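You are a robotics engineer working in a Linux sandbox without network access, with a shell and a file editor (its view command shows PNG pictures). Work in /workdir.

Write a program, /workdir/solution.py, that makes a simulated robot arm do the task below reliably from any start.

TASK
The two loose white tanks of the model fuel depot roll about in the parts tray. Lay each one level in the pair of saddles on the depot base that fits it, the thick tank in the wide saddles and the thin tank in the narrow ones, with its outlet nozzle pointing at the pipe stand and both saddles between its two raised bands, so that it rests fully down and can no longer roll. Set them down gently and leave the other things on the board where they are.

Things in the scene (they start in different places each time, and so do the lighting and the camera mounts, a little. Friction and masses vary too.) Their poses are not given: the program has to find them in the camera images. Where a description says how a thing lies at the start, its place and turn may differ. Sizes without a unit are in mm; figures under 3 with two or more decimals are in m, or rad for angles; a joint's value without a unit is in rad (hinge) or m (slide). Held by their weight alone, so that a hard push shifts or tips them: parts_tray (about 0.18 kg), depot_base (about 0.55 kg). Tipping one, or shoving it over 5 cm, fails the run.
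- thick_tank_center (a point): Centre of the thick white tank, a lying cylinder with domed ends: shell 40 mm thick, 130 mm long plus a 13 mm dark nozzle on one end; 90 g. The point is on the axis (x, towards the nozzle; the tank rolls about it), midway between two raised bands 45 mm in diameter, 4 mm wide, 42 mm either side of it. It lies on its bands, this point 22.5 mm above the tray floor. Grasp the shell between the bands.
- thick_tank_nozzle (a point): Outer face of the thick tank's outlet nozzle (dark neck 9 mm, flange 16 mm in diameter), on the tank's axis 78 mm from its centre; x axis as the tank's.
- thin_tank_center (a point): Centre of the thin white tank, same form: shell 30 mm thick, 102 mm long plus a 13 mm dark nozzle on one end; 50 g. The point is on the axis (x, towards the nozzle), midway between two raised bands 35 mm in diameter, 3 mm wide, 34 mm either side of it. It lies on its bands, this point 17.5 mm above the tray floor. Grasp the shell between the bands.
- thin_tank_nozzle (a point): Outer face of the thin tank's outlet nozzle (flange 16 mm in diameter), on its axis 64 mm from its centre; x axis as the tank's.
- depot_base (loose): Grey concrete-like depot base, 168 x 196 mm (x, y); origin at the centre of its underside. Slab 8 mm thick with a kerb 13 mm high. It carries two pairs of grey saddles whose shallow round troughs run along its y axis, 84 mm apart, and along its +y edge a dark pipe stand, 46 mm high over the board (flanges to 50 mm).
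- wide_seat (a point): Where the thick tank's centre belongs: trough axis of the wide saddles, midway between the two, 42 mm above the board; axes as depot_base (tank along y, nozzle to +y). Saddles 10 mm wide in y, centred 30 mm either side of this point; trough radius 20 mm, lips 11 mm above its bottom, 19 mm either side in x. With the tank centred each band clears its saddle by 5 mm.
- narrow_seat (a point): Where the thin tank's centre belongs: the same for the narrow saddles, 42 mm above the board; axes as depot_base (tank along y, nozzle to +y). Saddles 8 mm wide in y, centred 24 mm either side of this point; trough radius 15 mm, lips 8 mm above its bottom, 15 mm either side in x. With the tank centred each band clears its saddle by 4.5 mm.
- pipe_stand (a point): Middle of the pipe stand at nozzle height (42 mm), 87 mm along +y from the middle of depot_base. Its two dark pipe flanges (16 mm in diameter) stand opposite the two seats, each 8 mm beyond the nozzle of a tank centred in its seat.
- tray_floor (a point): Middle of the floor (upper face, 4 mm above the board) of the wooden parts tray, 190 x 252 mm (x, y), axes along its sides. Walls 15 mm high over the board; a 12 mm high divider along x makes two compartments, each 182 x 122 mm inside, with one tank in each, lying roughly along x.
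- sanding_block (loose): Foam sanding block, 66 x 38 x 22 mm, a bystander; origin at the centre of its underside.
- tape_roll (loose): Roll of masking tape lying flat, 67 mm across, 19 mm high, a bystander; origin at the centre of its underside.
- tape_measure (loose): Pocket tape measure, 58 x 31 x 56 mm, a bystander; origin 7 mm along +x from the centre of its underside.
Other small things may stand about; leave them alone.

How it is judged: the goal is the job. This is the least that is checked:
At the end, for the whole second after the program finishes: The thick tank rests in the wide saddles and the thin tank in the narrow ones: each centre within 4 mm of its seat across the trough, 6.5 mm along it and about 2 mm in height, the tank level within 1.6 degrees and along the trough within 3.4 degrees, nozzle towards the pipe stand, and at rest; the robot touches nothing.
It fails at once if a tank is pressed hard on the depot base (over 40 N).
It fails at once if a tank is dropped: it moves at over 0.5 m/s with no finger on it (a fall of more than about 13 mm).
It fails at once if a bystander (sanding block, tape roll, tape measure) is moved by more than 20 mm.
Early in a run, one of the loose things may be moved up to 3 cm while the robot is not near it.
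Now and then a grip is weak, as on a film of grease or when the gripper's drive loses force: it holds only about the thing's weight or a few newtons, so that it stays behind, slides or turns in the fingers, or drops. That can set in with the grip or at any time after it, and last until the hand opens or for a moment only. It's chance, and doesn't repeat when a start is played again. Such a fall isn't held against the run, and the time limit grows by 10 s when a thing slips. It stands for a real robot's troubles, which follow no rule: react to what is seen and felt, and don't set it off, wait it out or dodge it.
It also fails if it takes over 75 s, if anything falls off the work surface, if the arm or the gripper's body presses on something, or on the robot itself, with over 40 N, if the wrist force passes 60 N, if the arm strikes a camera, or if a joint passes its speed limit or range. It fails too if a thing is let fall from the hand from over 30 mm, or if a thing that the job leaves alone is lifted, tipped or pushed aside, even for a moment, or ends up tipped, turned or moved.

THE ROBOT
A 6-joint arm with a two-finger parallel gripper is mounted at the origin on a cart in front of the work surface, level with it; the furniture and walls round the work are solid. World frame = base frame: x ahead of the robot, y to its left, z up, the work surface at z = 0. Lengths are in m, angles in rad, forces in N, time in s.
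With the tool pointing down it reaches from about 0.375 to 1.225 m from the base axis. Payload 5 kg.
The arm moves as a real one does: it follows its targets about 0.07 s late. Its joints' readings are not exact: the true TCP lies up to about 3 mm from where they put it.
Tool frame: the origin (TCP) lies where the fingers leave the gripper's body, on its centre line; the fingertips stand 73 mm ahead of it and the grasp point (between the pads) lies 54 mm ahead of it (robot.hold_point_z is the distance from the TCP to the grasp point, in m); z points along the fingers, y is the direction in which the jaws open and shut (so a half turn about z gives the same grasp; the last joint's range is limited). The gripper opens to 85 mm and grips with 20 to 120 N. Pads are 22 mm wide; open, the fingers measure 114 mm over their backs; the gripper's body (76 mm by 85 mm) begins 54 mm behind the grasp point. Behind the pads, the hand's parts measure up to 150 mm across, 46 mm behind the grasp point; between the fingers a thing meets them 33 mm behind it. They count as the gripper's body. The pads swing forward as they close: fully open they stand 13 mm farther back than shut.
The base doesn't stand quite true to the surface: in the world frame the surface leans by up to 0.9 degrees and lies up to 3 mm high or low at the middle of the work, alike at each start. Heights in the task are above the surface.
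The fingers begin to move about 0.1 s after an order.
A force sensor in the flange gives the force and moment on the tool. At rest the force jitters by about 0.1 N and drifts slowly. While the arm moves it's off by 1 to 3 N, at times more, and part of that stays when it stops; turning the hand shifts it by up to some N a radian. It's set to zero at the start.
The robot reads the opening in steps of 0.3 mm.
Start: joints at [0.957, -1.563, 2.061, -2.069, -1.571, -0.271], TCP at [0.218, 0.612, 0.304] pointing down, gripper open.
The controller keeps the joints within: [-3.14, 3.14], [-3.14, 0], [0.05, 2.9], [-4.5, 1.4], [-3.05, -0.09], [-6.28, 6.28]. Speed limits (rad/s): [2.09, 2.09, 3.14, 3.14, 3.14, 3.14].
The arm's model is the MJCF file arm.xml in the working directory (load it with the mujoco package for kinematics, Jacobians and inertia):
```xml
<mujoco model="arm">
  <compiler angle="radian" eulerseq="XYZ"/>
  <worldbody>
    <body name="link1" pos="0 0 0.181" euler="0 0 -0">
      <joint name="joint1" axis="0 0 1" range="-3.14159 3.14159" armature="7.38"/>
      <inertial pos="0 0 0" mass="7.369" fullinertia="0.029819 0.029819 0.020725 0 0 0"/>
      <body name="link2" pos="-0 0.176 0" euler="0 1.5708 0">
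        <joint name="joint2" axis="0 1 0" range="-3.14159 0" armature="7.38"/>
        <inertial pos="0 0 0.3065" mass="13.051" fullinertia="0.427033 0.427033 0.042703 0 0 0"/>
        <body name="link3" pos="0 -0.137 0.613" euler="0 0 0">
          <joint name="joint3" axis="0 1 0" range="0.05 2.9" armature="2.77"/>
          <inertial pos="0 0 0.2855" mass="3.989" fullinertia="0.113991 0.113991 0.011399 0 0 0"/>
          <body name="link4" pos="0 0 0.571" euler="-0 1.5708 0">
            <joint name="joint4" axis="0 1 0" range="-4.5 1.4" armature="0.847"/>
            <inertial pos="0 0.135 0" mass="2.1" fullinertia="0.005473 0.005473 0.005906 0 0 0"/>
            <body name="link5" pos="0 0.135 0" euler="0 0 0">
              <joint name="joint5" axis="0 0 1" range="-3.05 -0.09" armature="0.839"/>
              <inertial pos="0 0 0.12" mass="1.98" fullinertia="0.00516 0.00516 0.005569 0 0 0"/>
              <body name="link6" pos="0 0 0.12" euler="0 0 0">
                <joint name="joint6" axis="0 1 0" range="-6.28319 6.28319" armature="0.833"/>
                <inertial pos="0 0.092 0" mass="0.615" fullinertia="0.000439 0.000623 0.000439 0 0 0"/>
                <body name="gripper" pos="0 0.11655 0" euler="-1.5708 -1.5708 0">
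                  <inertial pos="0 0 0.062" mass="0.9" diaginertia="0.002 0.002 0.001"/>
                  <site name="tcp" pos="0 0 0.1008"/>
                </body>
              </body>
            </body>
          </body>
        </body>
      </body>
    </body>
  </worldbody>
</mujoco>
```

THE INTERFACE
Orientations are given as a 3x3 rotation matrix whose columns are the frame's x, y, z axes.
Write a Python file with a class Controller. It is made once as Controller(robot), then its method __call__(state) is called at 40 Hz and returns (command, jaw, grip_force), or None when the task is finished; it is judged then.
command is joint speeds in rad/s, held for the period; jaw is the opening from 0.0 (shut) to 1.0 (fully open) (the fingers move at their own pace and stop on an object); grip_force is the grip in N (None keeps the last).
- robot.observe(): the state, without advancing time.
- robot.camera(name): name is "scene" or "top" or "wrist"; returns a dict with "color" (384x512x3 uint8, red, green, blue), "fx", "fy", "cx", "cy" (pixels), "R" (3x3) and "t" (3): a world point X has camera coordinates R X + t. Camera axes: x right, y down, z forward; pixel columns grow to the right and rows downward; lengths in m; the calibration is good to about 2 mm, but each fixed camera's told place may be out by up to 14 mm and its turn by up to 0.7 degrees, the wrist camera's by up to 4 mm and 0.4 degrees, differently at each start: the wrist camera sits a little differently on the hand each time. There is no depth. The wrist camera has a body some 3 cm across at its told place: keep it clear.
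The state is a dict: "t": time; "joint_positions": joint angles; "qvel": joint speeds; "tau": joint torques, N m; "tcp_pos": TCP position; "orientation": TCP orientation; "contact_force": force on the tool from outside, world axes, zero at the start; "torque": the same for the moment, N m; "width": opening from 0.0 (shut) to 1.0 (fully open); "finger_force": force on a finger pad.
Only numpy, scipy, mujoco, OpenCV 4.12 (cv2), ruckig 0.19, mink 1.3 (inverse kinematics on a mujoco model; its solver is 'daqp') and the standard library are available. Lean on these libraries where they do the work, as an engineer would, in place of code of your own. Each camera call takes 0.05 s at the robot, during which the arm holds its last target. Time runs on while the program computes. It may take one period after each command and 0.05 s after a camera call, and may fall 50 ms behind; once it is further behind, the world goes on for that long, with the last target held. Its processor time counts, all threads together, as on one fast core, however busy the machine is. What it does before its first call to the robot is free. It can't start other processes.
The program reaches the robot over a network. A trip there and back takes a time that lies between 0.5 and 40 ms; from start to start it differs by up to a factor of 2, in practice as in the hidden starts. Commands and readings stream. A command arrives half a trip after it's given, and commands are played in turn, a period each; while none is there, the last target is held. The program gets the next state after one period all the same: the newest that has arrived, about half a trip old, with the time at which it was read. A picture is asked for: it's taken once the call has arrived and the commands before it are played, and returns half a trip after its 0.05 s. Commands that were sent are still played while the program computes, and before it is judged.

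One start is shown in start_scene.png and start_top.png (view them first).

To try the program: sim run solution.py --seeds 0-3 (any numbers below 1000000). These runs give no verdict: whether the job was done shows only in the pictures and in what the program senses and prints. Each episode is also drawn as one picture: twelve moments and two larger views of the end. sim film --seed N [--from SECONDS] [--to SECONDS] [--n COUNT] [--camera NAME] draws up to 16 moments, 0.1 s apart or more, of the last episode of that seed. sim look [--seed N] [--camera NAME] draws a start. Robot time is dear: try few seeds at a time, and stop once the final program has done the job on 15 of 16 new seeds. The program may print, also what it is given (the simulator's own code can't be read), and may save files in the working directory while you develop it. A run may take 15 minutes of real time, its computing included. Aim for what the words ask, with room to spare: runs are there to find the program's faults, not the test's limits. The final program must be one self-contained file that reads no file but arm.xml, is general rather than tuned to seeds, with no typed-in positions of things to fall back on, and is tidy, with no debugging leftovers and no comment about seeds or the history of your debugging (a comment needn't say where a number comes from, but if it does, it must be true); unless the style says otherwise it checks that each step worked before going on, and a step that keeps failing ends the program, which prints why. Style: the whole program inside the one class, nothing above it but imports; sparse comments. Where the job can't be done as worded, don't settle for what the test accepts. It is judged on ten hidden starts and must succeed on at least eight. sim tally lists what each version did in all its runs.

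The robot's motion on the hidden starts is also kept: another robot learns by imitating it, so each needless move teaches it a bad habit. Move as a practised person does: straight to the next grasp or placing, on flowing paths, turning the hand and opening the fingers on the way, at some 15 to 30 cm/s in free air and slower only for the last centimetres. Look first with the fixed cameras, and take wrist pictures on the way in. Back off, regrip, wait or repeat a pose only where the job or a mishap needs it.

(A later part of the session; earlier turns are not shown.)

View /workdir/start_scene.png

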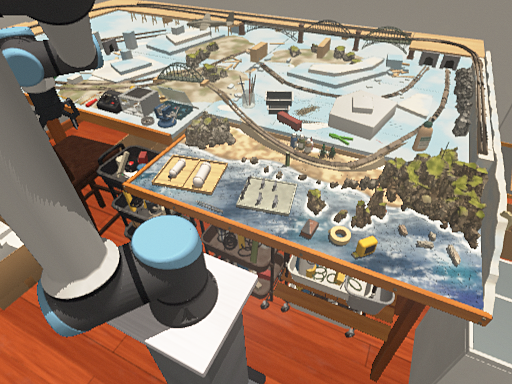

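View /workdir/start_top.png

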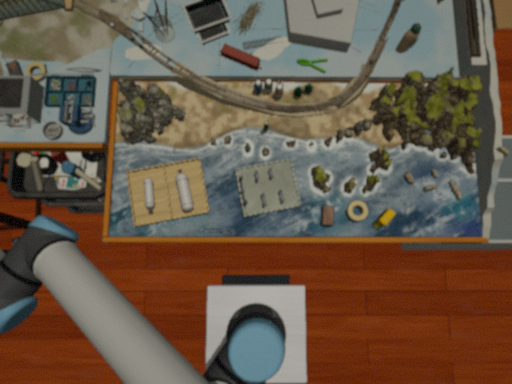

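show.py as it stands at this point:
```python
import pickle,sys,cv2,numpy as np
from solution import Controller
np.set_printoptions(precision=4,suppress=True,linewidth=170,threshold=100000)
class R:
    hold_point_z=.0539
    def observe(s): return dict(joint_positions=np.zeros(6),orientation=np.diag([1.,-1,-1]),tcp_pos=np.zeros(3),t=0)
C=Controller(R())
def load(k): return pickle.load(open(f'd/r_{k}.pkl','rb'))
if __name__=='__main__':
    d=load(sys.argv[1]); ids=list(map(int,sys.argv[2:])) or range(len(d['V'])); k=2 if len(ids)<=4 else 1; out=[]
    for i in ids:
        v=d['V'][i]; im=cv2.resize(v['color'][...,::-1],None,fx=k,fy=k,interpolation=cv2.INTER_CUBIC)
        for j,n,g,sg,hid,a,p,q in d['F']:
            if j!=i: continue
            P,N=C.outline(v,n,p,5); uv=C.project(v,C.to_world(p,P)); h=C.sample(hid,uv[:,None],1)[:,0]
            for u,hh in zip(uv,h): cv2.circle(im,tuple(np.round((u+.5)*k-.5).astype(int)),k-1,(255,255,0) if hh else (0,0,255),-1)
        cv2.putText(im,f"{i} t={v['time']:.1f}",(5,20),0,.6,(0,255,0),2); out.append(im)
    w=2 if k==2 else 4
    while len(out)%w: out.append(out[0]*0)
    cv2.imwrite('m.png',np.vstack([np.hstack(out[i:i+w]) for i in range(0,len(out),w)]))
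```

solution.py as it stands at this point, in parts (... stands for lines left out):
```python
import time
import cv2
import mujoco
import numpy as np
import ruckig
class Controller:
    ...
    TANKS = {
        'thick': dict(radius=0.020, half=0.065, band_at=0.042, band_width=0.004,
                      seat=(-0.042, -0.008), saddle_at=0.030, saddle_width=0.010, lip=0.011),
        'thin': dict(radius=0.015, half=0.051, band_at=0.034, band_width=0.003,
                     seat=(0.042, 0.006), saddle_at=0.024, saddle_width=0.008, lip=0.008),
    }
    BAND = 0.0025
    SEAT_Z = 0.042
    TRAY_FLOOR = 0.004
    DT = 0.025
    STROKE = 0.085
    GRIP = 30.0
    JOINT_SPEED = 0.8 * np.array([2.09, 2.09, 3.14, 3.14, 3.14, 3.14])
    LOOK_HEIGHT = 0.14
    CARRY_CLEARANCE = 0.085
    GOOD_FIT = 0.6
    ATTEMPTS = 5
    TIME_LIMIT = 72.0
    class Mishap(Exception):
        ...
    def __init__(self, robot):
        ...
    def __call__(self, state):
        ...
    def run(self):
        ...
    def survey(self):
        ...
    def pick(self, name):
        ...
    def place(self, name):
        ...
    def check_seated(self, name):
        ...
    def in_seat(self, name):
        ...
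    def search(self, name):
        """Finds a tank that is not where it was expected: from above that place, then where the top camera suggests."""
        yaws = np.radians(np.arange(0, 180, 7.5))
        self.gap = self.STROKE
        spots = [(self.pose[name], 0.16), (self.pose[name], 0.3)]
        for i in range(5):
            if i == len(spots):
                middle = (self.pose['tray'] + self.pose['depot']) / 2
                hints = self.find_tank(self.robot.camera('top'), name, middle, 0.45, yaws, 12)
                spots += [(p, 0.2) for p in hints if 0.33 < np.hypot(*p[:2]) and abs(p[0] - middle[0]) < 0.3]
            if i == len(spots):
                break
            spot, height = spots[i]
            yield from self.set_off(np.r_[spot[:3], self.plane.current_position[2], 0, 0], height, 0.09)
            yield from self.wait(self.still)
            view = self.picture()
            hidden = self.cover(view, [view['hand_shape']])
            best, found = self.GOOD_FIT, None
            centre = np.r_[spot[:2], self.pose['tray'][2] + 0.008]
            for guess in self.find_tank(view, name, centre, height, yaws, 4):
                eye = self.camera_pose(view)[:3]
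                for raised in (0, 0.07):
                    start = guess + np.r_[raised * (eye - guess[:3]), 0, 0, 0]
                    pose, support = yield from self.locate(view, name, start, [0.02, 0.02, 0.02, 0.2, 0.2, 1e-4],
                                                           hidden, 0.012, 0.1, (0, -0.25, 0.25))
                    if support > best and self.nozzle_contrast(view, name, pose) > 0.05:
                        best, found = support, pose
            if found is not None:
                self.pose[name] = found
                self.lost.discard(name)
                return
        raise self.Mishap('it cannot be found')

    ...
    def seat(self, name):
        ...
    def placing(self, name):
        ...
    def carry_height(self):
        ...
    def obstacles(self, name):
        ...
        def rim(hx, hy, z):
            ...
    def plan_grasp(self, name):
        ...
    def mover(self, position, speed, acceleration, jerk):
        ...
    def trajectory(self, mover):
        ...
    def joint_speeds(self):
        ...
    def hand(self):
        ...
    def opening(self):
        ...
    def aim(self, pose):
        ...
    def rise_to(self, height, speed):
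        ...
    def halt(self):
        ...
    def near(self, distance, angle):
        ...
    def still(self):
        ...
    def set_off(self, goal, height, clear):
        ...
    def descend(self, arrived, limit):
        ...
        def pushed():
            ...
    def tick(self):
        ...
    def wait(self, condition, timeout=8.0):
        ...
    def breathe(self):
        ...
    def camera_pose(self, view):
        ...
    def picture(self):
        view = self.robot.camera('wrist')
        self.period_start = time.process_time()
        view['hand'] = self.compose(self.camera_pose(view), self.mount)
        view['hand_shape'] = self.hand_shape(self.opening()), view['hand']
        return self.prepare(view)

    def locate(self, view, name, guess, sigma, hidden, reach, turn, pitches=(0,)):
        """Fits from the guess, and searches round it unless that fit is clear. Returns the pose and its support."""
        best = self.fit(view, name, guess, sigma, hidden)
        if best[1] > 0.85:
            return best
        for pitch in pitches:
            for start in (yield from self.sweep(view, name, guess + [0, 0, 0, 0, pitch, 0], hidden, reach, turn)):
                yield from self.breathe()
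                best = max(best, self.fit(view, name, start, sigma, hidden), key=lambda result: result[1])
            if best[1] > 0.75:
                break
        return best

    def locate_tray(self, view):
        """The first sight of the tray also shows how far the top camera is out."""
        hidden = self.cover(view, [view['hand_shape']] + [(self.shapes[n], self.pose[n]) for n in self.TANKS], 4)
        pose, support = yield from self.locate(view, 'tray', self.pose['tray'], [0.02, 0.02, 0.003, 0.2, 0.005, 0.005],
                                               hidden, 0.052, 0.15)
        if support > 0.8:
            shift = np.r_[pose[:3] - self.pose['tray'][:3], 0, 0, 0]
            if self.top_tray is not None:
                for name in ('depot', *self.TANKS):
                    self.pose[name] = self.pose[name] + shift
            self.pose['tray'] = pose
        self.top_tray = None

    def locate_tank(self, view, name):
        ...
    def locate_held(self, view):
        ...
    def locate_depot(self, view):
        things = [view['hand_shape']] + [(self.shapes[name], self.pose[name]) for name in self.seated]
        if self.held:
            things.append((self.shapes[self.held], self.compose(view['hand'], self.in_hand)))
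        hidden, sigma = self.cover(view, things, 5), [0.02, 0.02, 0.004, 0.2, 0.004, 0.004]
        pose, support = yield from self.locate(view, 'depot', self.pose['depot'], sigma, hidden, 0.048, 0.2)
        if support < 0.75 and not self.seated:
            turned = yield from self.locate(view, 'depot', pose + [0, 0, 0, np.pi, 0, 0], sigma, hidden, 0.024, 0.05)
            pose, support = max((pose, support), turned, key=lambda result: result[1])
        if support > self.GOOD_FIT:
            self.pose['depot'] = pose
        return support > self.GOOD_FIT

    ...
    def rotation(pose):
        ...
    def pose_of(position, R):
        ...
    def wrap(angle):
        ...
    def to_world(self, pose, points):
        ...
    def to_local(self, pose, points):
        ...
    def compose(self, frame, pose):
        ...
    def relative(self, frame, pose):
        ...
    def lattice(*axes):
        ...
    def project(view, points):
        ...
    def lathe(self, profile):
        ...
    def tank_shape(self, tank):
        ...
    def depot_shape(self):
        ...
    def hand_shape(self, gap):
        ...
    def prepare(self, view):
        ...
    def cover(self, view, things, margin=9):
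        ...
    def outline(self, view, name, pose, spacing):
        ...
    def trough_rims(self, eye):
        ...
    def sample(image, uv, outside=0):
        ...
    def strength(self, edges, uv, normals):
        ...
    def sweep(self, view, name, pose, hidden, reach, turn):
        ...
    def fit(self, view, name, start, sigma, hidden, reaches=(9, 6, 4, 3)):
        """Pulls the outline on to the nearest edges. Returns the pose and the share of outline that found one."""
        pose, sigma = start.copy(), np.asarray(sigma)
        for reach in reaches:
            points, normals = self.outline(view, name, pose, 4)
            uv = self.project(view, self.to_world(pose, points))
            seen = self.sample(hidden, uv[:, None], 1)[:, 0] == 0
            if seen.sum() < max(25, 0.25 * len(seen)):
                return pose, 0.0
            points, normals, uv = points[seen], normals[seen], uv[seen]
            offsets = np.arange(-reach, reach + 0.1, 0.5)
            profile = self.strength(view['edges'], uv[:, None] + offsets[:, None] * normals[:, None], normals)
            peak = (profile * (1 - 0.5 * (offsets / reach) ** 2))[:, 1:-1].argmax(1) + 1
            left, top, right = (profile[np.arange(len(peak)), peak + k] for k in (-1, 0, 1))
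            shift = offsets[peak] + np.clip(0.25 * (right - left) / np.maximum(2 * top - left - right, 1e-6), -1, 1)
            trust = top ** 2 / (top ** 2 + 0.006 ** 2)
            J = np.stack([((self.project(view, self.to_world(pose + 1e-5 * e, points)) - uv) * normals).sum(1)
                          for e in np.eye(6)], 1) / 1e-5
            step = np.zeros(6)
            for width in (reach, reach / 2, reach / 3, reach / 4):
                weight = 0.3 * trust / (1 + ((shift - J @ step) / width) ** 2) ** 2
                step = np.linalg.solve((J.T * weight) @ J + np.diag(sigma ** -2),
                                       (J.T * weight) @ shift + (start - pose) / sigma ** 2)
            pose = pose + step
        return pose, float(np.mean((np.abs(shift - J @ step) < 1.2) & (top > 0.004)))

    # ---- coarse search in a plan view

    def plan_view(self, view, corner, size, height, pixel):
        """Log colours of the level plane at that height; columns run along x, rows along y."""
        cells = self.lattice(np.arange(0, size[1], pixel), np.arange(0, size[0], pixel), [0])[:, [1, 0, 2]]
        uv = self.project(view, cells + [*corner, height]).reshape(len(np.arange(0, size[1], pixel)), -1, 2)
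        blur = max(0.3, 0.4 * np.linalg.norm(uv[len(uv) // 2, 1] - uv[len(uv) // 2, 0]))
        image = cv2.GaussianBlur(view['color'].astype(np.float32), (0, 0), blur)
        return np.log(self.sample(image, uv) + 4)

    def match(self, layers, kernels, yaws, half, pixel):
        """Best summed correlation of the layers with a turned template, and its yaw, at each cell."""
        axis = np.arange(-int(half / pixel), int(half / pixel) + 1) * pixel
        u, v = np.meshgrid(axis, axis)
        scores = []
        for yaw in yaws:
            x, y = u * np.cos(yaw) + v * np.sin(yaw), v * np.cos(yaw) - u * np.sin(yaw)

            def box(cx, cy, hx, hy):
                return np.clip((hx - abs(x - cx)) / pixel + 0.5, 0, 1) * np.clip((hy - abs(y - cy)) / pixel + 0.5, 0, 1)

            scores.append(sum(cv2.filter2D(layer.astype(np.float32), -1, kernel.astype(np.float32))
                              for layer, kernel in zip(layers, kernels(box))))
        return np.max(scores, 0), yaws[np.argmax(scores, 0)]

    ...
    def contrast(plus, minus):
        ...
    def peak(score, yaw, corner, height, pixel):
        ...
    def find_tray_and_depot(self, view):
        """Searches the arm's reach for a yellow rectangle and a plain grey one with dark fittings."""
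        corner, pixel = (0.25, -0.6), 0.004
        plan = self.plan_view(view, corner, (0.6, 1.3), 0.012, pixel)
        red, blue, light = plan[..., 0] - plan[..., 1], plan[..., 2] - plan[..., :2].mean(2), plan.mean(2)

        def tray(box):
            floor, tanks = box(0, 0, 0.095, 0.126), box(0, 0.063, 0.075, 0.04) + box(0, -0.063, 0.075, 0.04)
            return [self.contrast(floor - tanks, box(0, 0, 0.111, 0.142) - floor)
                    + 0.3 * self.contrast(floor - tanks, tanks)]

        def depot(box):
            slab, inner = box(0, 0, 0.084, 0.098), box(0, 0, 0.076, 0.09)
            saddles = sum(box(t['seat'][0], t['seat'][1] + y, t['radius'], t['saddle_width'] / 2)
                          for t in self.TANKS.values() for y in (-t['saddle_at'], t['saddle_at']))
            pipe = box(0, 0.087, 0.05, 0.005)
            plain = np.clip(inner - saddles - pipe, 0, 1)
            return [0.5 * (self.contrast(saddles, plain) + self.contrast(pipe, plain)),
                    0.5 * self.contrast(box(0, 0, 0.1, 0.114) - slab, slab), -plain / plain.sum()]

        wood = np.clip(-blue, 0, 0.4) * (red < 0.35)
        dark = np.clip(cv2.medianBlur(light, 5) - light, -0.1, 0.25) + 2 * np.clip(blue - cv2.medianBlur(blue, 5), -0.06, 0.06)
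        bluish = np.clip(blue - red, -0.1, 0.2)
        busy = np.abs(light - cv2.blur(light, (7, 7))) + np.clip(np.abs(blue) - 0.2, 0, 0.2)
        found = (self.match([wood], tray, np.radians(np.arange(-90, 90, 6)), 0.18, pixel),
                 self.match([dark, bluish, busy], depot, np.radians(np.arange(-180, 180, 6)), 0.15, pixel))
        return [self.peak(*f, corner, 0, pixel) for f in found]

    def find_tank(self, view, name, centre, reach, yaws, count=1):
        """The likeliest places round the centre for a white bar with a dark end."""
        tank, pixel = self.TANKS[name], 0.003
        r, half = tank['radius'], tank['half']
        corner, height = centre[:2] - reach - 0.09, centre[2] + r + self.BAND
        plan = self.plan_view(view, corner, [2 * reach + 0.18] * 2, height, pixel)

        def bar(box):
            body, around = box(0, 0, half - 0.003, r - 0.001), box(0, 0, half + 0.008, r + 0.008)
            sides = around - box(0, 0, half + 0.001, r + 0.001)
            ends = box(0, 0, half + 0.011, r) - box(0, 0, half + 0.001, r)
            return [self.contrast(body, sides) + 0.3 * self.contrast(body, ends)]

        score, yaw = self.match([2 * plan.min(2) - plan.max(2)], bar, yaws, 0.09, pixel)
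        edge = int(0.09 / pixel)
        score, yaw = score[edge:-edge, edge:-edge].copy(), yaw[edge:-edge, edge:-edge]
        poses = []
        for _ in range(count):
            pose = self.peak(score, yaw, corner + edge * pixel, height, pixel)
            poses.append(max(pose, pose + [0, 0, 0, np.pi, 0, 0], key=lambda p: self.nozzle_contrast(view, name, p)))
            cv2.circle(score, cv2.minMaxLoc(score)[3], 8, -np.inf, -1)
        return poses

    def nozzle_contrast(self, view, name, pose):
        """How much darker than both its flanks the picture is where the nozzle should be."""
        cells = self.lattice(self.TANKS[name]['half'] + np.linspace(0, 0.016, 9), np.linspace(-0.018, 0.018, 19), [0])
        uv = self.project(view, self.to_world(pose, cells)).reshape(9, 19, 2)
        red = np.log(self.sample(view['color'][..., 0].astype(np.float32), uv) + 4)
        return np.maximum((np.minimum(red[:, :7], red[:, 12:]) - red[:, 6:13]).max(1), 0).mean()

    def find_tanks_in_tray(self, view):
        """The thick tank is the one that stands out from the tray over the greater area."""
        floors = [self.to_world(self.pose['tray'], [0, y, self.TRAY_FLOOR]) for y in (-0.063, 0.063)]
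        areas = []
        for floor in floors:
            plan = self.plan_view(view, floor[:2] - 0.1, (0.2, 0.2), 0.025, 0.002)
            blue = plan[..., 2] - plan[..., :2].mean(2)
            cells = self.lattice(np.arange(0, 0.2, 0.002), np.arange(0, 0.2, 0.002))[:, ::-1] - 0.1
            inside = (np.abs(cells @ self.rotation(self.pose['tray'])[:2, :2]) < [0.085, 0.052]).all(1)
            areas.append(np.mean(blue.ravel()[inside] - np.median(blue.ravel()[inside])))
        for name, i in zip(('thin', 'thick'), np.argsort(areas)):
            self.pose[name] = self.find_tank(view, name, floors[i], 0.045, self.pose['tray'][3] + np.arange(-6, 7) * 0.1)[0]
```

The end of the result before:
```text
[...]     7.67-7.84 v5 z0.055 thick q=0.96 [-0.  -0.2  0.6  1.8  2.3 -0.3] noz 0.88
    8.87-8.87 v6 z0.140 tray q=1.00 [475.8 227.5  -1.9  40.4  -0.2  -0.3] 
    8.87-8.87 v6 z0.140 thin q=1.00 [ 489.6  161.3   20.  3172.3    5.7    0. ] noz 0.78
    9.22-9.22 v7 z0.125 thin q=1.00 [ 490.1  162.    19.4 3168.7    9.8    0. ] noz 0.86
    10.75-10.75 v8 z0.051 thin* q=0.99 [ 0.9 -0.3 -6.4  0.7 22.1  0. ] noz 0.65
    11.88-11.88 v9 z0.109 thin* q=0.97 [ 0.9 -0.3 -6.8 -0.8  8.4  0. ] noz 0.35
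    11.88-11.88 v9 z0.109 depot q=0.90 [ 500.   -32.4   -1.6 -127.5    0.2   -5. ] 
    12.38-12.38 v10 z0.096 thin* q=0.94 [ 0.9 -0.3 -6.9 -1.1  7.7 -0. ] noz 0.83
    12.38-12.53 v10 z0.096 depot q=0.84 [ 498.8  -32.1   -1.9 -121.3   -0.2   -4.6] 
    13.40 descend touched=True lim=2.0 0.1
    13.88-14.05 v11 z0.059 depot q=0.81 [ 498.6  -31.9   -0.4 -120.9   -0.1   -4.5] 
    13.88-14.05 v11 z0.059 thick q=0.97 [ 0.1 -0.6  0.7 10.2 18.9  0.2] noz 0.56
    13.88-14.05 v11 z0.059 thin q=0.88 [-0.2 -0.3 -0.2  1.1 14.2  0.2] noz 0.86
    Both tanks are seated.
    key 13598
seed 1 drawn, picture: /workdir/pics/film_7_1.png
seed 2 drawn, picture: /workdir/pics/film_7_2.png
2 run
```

```bash
cd /workdir; cp d/r_1641.pkl d/r_s1a.pkl; python show.py s1a 11 12 13 10
```

View /workdir/m.png

View /workdir/pics/film_7_2.png

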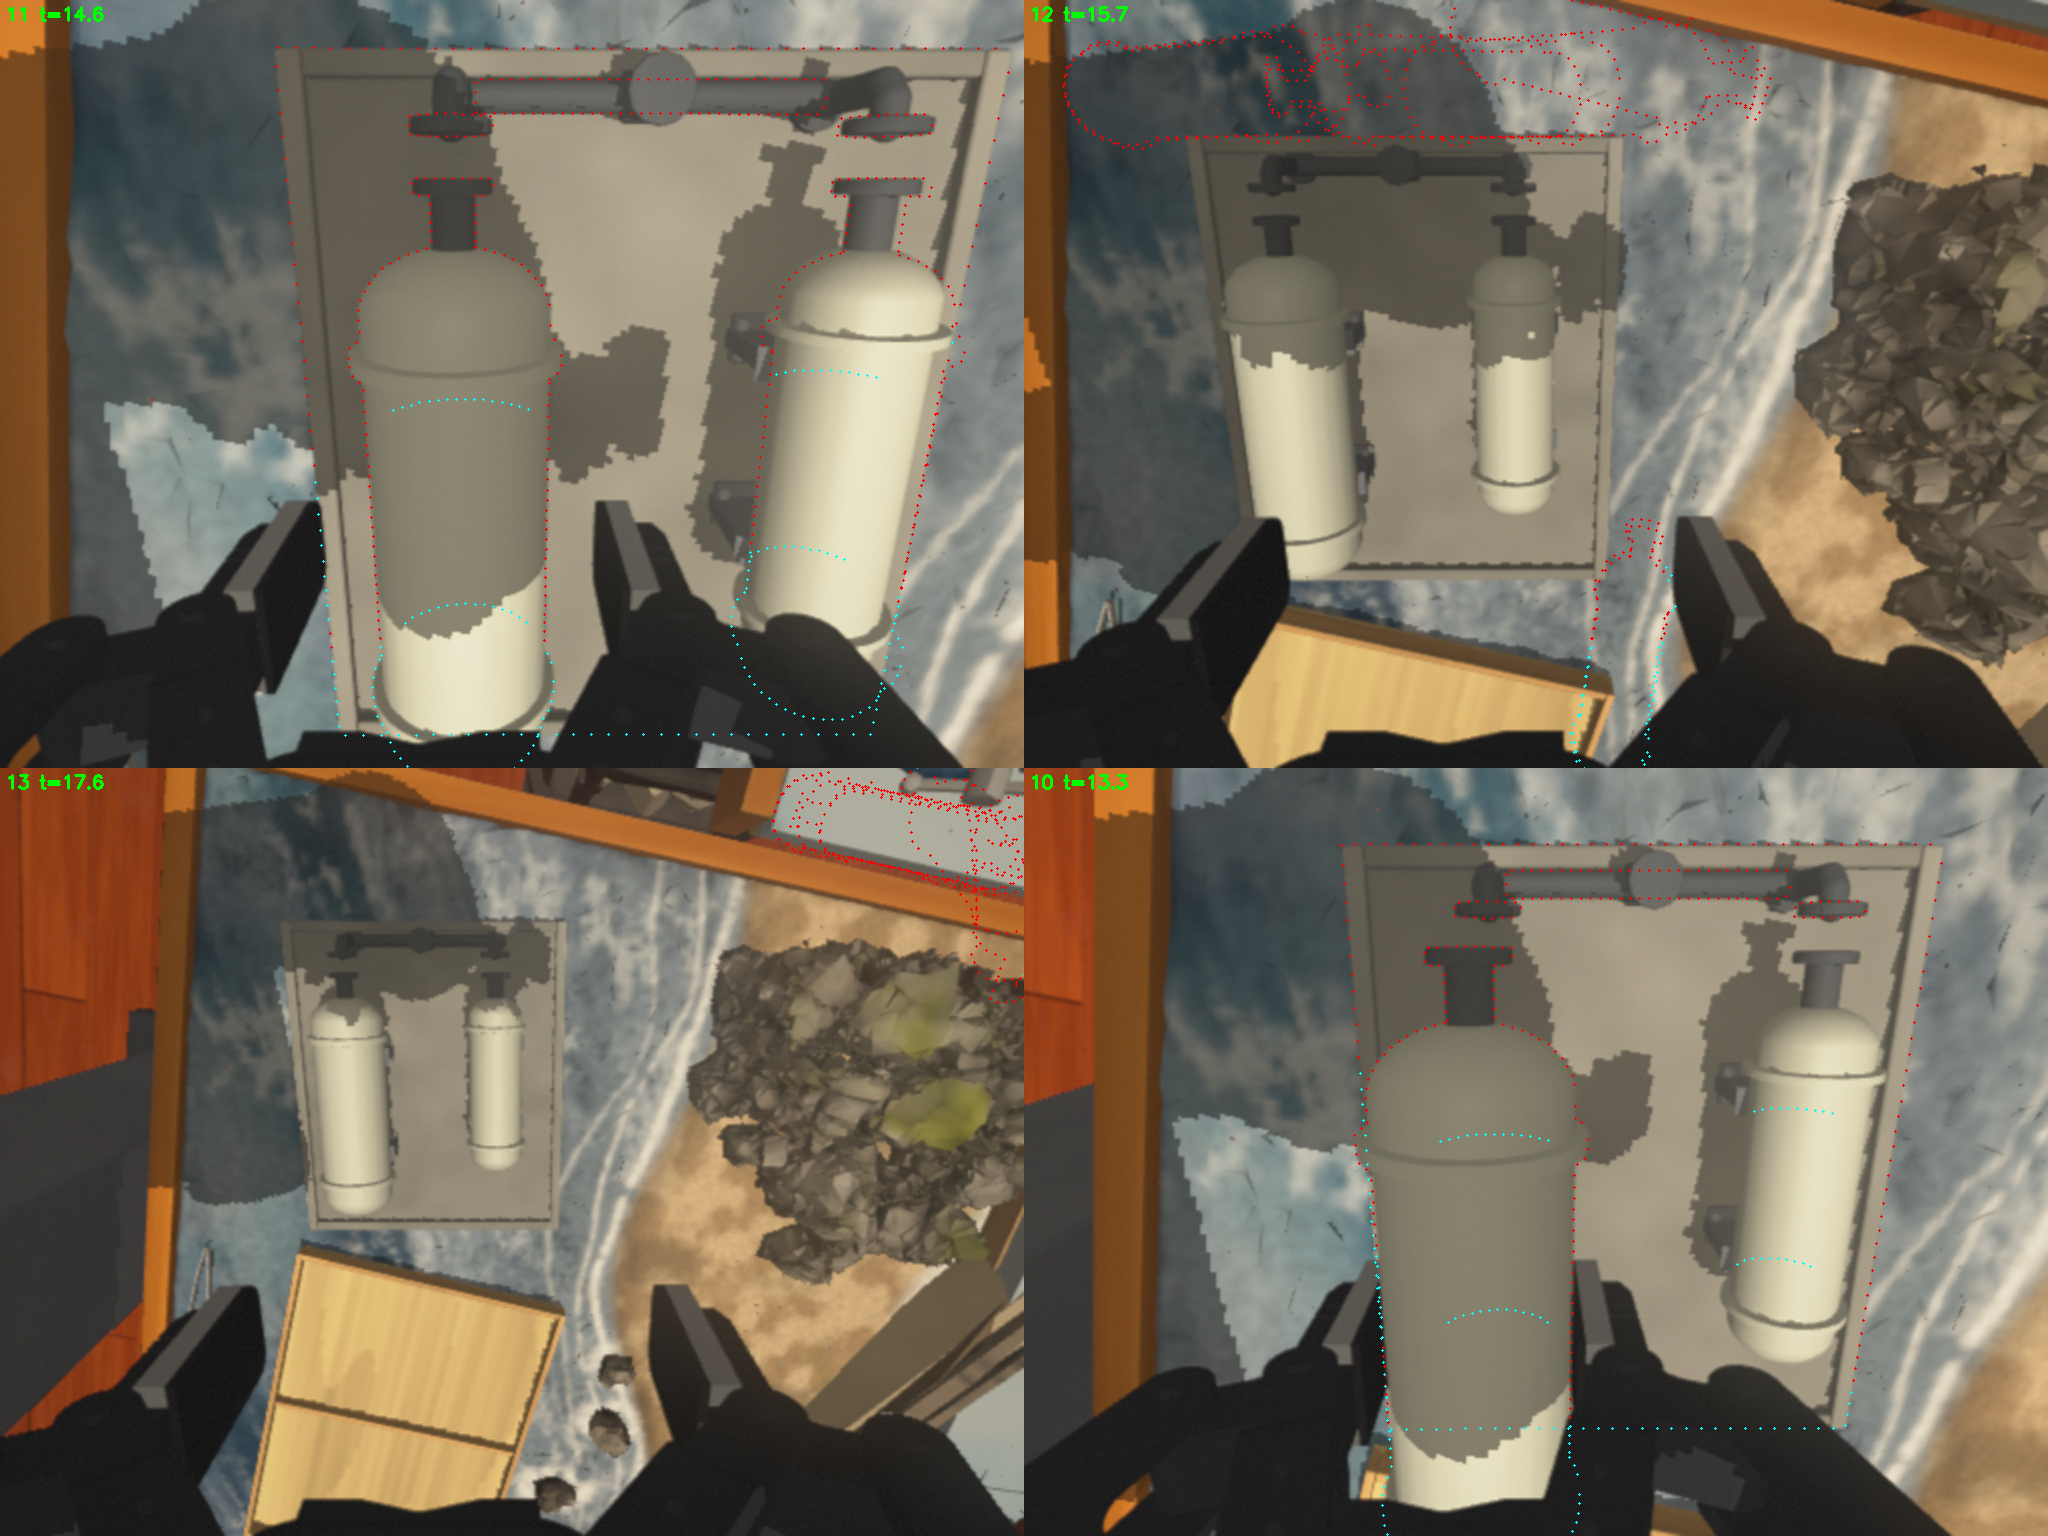

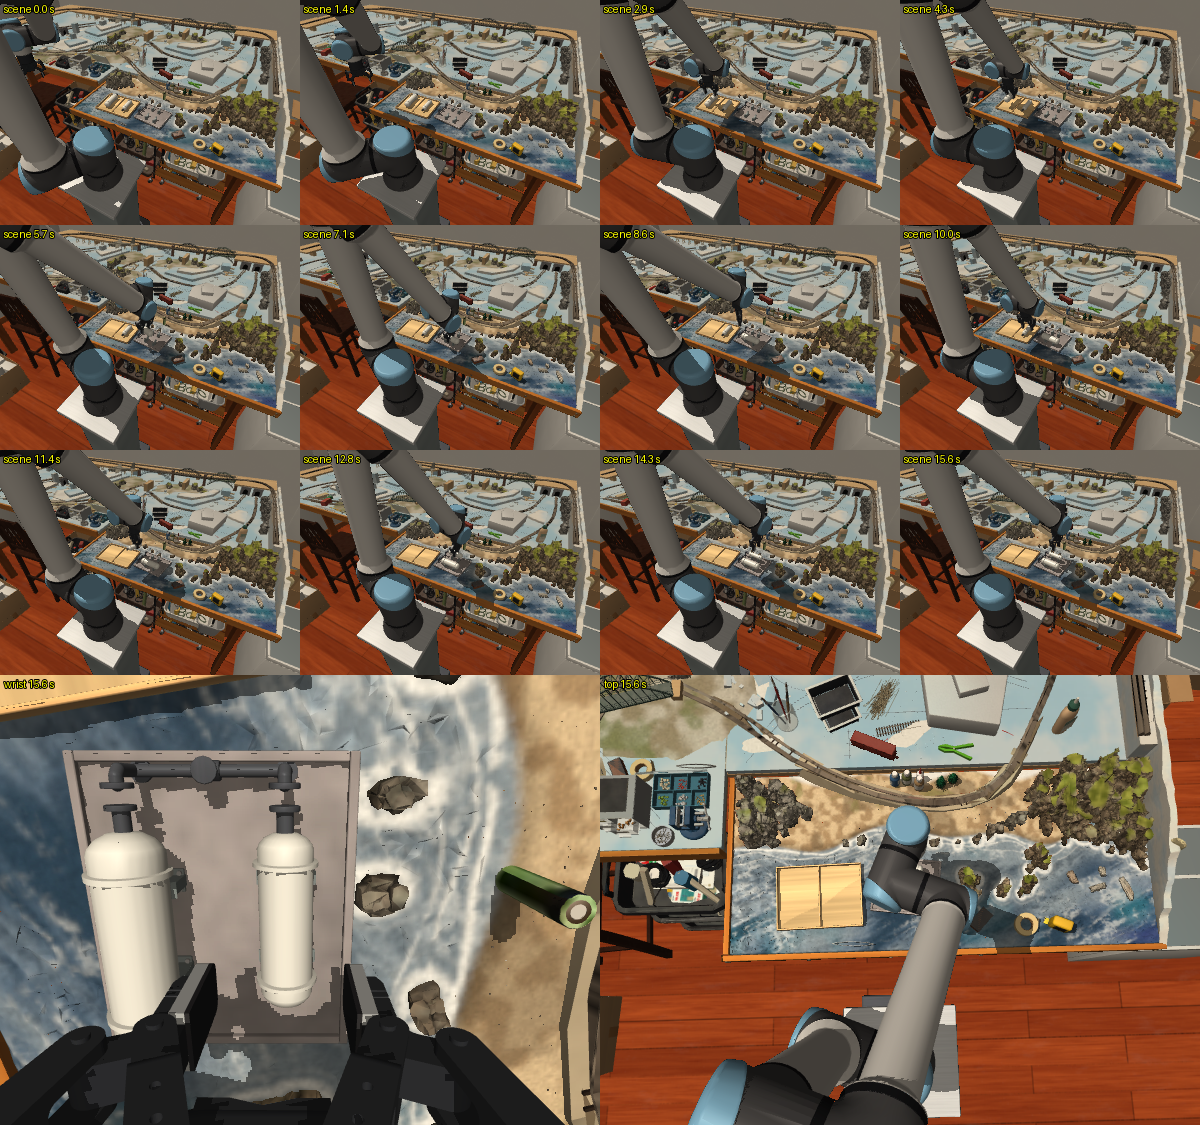

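```bash
cd /workdir; python - <<'E'
s=open('solution.py').read()
def rep(a,b):
    global s
    assert s.count(a)==1,(a,s.count(a)); s=s.replace(a,b)
rep("peak = (profile * (1 - 0.5 * (offsets / reach) ** 2))[:, 1:-1].argmax(1) + 1",
"""crest = (profile[:, 1:-1] >= profile[:, :-2]) & (profile[:, 1:-1] >= profile[:, 2:])
            merit = profile / (profile + 0.015) * (1 - 0.5 * (offsets / reach) ** 2)
            peak = (merit[:, 1:-1] * crest).argmax(1) + 1""")
rep("trust = top ** 2 / (top ** 2 + 0.006 ** 2)","trust = crest.any(1) * top ** 2 / (top ** 2 + 0.006 ** 2)")
rep("(np.abs(shift - J @ step) < 1.2) & (top > 0.004)","(np.abs(shift - J @ step) < 1.2) & (trust > 0.3)")
rep("""        best = self.fit(view, name, guess, sigma, hidden)
        if best[1] > 0.85:
""","""        best = max(self.fit(view, name, guess, sigma, hidden), self.fit(view, name, guess, sigma, hidden, (3, 3)),
                   key=lambda result: result[1])
        if best[1] > 0.8:
""")
# plan view / search
a=s.index("    def plan_view"); b=s.index("    def match(")
s=s[:a]+'''    def plan_view(self, view, image, corner, size, height, pixel):
        """The image laid on a level plane at that height; columns run along x, rows along y."""
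        rows, columns = np.arange(0, size[1], pixel), np.arange(0, size[0], pixel)
        cells = self.lattice(rows, columns, [0])[:, [1, 0, 2]] + [*corner, height]
        return self.sample(image, self.project(view, cells).reshape(len(rows), -1, 2))

    @staticmethod
    def log_colour(view):
        return np.log(cv2.GaussianBlur(view['color'].astype(np.float32), (0, 0), 0.5) + 4)

'''+s[b:]
rep("self.plan_view(view, corner, (0.6, 1.3), 0.012, pixel)","self.plan_view(view, self.log_colour(view), corner, (0.6, 1.3), 0.012, pixel)")
rep("def find_tank(self, view, name, centre, reach, yaws, count=1):","def find_tank(self, view, image, name, centre, reach, yaws, count=1):")
rep('"""The likeliest places round the centre for a white bar with a dark end."""','"""The likeliest poses round the centre for a bar of high values in the image, nozzle at its dark end."""')
rep("plan = self.plan_view(view, corner, [2","plan = self.plan_view(view, image, corner, [2")
rep("self.match([2 * plan.min(2) - plan.max(2)], bar","self.match([plan], bar")
rep("cv2.minMaxLoc(score)[3], 8, -np.inf, -1)","cv2.minMaxLoc(score)[3], 10, -1, -1)")
a=s.index("    def find_tanks_in_tray")
s=s[:a]+'''    def find_tanks_in_tray(self, view):
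        """The thick tank is the one that covers more of its compartment's wood."""
        colour, tray = self.log_colour(view), self.pose['tray']
        pale, white = colour[..., 2] - colour[..., :2].mean(2), 2 * colour.min(2) - colour.max(2)
        cells = self.lattice(np.linspace(-0.085, 0.085, 80), np.linspace(-0.052, 0.052, 50), [0.02])
        covered = {}
        for y in (-0.063, 0.063):
            values = self.sample(pale, self.project(view, self.to_world(tray, cells + [0, y, 0]))[:, None])
            covered[y] = values.mean() - np.median(values)
        for name, y in zip(('thin', 'thick'), sorted(covered, key=covered.get)):
            floor = self.to_world(tray, [0, y, self.TRAY_FLOOR])
            self.pose[name] = self.find_tank(view, white, name, floor, 0.045, tray[3] + np.arange(-6, 7) * 0.1)[0]

    @staticmethod
    def hues(colours):
        colours = np.log(colours + 4.0)
        return colours - colours.mean(-1, keepdims=True)

    def shell_hues(self, view, name, pose):
        """Hues along the top of the tank's shell, where it is in sight."""
        tank = self.TANKS[name]
        cells = self.lattice(np.linspace(-0.85, 0.85, 24) * tank['half'], np.linspace(-0.6, 0.6, 5) * tank['radius'], [0])
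        uv = self.project(view, self.to_world(pose, cells))[:, None]
        return self.hues(self.sample(view['color'], uv)[self.sample(view['hidden'], uv, 1) == 0])

    def likeness(self, hues):
        return np.exp(-0.5 * np.sum((hues - self.paint) ** 2, -1) / 0.025 ** 2)
'''
rep("""        view['hand_shape'] = self.hand_shape(self.opening()), view['hand']
""","""        view['hidden'] = self.cover(view, [(self.hand_shape(self.opening()), view['hand'])])
""")
rep("self.cover(view, [view['hand_shape']] + [(self.shapes[n], self.pose[n]) for n in self.TANKS], 4)","view['hidden'] | self.cover(view, [(self.shapes[name], self.pose[name]) for name in self.TANKS], 4)")
rep("things = [view['hand_shape']] + [","things = [")
rep("hidden, sigma = self.cover(view, things, 5), [0.02","hidden, sigma = view['hidden'] | self.cover(view, things, 3), [0.02")
open('solution.py','w').write(s)
E
cat > t5.py <<'E'
from show import *
for key in ('s1a',13598):
    d=load(key); out=[]
    for v in d['V']: v['hidden']=C.cover(v,[v['hand_shape']])
    for i,n,g,s,h,a,p,q in d['F']:
        if i>11: break
        v=C.prepare(d['V'][i]); r=[C.fit(v,n,g,s,h),C.fit(v,n,g,s,h,(3,3))]
        H=C.shell_hues(v,n,p) if n in C.TANKS else np.zeros((1,3))
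        if i==0 and n in C.TANKS: C.paint=np.median(H,0)
        print(i,n,round(q,2),[(round(b,2),np.round((a-p)[:3]*1000,1)) for a,b in r],np.median(H,0),C.likeness(H).mean() if n in C.TANKS else '')
    for i in ([0,11,12,13] if key=='s1a' else [0,5,6,11]):
        v=d['V'][i]; out.append((C.likeness(C.hues(cv2.blur(v['color'].astype(np.float32),(3,3))))*255).astype(np.uint8))
    cv2.imwrite(f'm{int(key!="s1a")}.png',np.hstack(out))
cv2.imwrite('m.png',np.vstack([cv2.imread('m0.png'),cv2.imread('m1.png')]))
E
python t5.py
```

View /workdir/m.png

```text
0 tray 0.99 [(0.49, array([-3.9, 11.3, -9.5])), (0.33, array([-8.6, 14.1,  0.1]))] [0. 0. 0.] 
0 thin 1.0 [(1.0, array([-0.,  0.,  0.])), (0.98, array([-0. , -0. , -0.1]))] [ 0.0945  0.0438 -0.1383] 0.9640090568516667
1 thin 1.0 [(1.0, array([-0.,  0.,  0.])), (1.0, array([-0.,  0., -0.]))] [ 0.091   0.0433 -0.1343] 0.9421985967023166
2 thin 0.97 [(0.98, array([-0.,  0., -0.])), (0.33, array([-0.3, -2.2, -4.7]))] [ 0.0846  0.0428 -0.1279] 0.7695096656759935
3 thin 0.96 [(0.98, array([-0. ,  0. , -0.1])), (0.97, array([-0., -0., -0.]))] [ 0.0791  0.0404 -0.1208] 0.6293897003926041
3 depot 0.83 [(0.19, array([-26.4,  11.9,  -3.3])), (0.16, array([-22.9,  13.8,  -0.9]))] [0. 0. 0.] 
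4 thin 0.93 [(0.96, array([-0. , -0. , -0.1])), (0.96, array([-0. , -0. , -0.1]))] [ 0.0798  0.0411 -0.12  ] 0.6370104404136138
4 depot 0.86 [(0.86, array([-0.,  0.,  0.])), (0.86, array([-0., -0.,  0.]))] [0. 0. 0.] 
5 depot 0.81 [(0.82, array([ 0., -0., -0.])), (0.81, array([0., 0., 0.]))] [0. 0. 0.] 
5 thin 0.96 [(0.96, array([0., 0., 0.])), (0.96, array([0., 0., 0.]))] [ 0.0785  0.041  -0.12  ] 0.5864229493959218
6 tray 1.0 [(1.0, array([-0.,  0.,  0.])), (1.0, array([-0., -0., -0.]))] [0. 0. 0.] 
6 thick 0.99 [(0.98, array([-0.,  0., -0.])), (0.99, array([0., 0., 0.]))] [ 0.0897  0.043  -0.1332] 0.9435632227980608
7 thick 1.0 [(1.0, array([-0.,  0.,  0.])), (1.0, array([-0.,  0.,  0.]))] [ 0.0879  0.0431 -0.1313] 0.8840474993998879
8 thick 0.99 [(1.0, array([-0., -0.,  0.])), (0.25, array([-0.2, -3.1, -1.9]))] [ 0.0857  0.0429 -0.1288] 0.8150381194346642
9 thick 0.94 [(0.95, array([-0.,  0.,  0.])), (0.95, array([ 0.,  0., -0.]))] [ 0.0798  0.0406 -0.1203] 0.6278728347352397
9 depot 1.0 [(1.0, array([-0.,  0.,  0.])), (1.0, array([-0. ,  0. ,  0.1]))] [0. 0. 0.] 
10 thick 0.88 [(0.87, array([ 0. ,  0. , -0.2])), (0.84, array([ 0. ,  0. , -0.4]))] [ 0.0789  0.0396 -0.1189] 0.6039071088139939
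10 depot 0.81 [(0.83, array([-0.,  0.,  0.])), (0.81, array([-0., -0.,  0.]))] [0. 0. 0.] 
11 depot 0.76 [(0.75, array([ 0., -0.,  0.])), (0.75, array([-0., -0.,  0.]))] [0. 0. 0.] 
11 thick 0.94 [(0.95, array([ 0., -0., -0.])), (0.96, array([-0.,  0., -0.]))] [ 0.0794  0.0407 -0.1195] 0.6163305609971322
11 thin 0.57 [(0.87, array([  4.7,   0.9, -12.1])), (0.86, array([  4.7,   0.9, -12.1]))] [ 0.0695  0.0408 -0.1124] 0.45005536188001743
0 tray 0.95 [(0.63, array([11.4,  0.7,  4.1])), (0.15, array([11.9,  7.6,  1.8]))] [0. 0. 0.] 
0 thick 0.93 [(0.93, array([0., 0., 0.])), (0.14, array([ 4.7,  5. , -0.1]))] [ 0.048   0.0199 -0.0683] 0.6733354964635246
1 thick 1.0 [(1.0, array([0., 0., 0.])), (0.75, array([-0. ,  0. ,  0.1]))] [ 0.0494  0.0206 -0.0702] 0.8823291371137386
2 thick 0.99 [(1.0, array([ 0., -0., -0.])), (1.0, array([-0., -0.,  0.]))] [ 0.0511  0.0205 -0.0702] 0.8647717752807337
3 thick 0.94 [(0.96, array([-0., -0., -0.])), (0.96, array([0., 0., 0.]))] [ 0.0522  0.0206 -0.0725] 0.9529046148904989
3 depot 0.89 [(0.16, array([-17.2, -15. ,  -2.1])), (0.15, array([-17.2, -15. ,  -2. ]))] [0. 0. 0.] 
4 thick 0.95 [(0.97, array([ 0., -0., -0.])), (0.98, array([ 0. , -0. , -0.1]))] [ 0.0528  0.0201 -0.0725] 0.9512981037575454
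4 depot 0.85 [(0.89, array([ 0., -0., -0.])), (0.89, array([ 0., -0., -0.]))] [0. 0. 0.] 
5 depot 0.83 [(0.83, array([-0., -0.,  0.])), (0.83, array([ 0., -0.,  0.]))] [0. 0. 0.] 
5 thick 0.96 [(0.96, array([-0.,  0., -0.])), (0.95, array([-0.,  0., -0.]))] [ 0.0525  0.0199 -0.0725] 0.9540791028799271
6 tray 1.0 [(1.0, array([-0., -0., -0.])), (0.87, array([-0. , -0. ,  0.1]))] [0. 0. 0.] 
6 thin 1.0 [(1.0, array([ 0.,  0., -0.])), (1.0, array([ 0. ,  0. , -0.1]))] [ 0.0499  0.0193 -0.0688] 0.7826767036921333
7 thin 1.0 [(1.0, array([ 0., -0., -0.])), (1.0, array([ 0., -0., -0.]))] [ 0.0501  0.0204 -0.0704] 0.8170974241572483
8 thin 0.99 [(0.98, array([ 0.,  0., -0.])), (0.98, array([-0. ,  0. , -0.1]))] [ 0.0507  0.0194 -0.0695] 0.8756932684647697
9 thin 0.97 [(0.97, array([0. , 0. , 0.1])), (0.98, array([0., 0., 0.]))] [ 0.052   0.0201 -0.0721] 0.9527872428325308
9 depot 0.9 [(0.92, array([ 0., -0.,  0.])), (0.92, array([ 0., -0., -0.]))] [0. 0. 0.] 
10 thin 0.94 [(0.95, array([ 0., -0., -0.])), (0.95, array([ 0., -0., -0.]))] [ 0.0527  0.0195 -0.0717] 0.9557557169599643
10 depot 0.84 [(0.85, array([-0., -0., -0.])), (0.85, array([-0.,  0.,  0.]))] [0. 0. 0.] 
11 depot 0.81 [(0.81, array([ 0. ,  0. , -0.2])), (0.82, array([ 0.1,  0. , -0.3]))] [0. 0. 0.] 
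11 thick 0.97 [(0.97, array([ 0., -0.,  0.])), (0.97, array([ 0., -0.,  0.]))] [ 0.0518  0.019  -0.0716] 0.9587230093709286
11 thin 0.88 [(0.95, array([-0.1, -0. , -0.3])), (0.95, array([-0.1, -0. , -0.2]))] [ 0.052   0.0203 -0.0724] 0.9590201229289299
```

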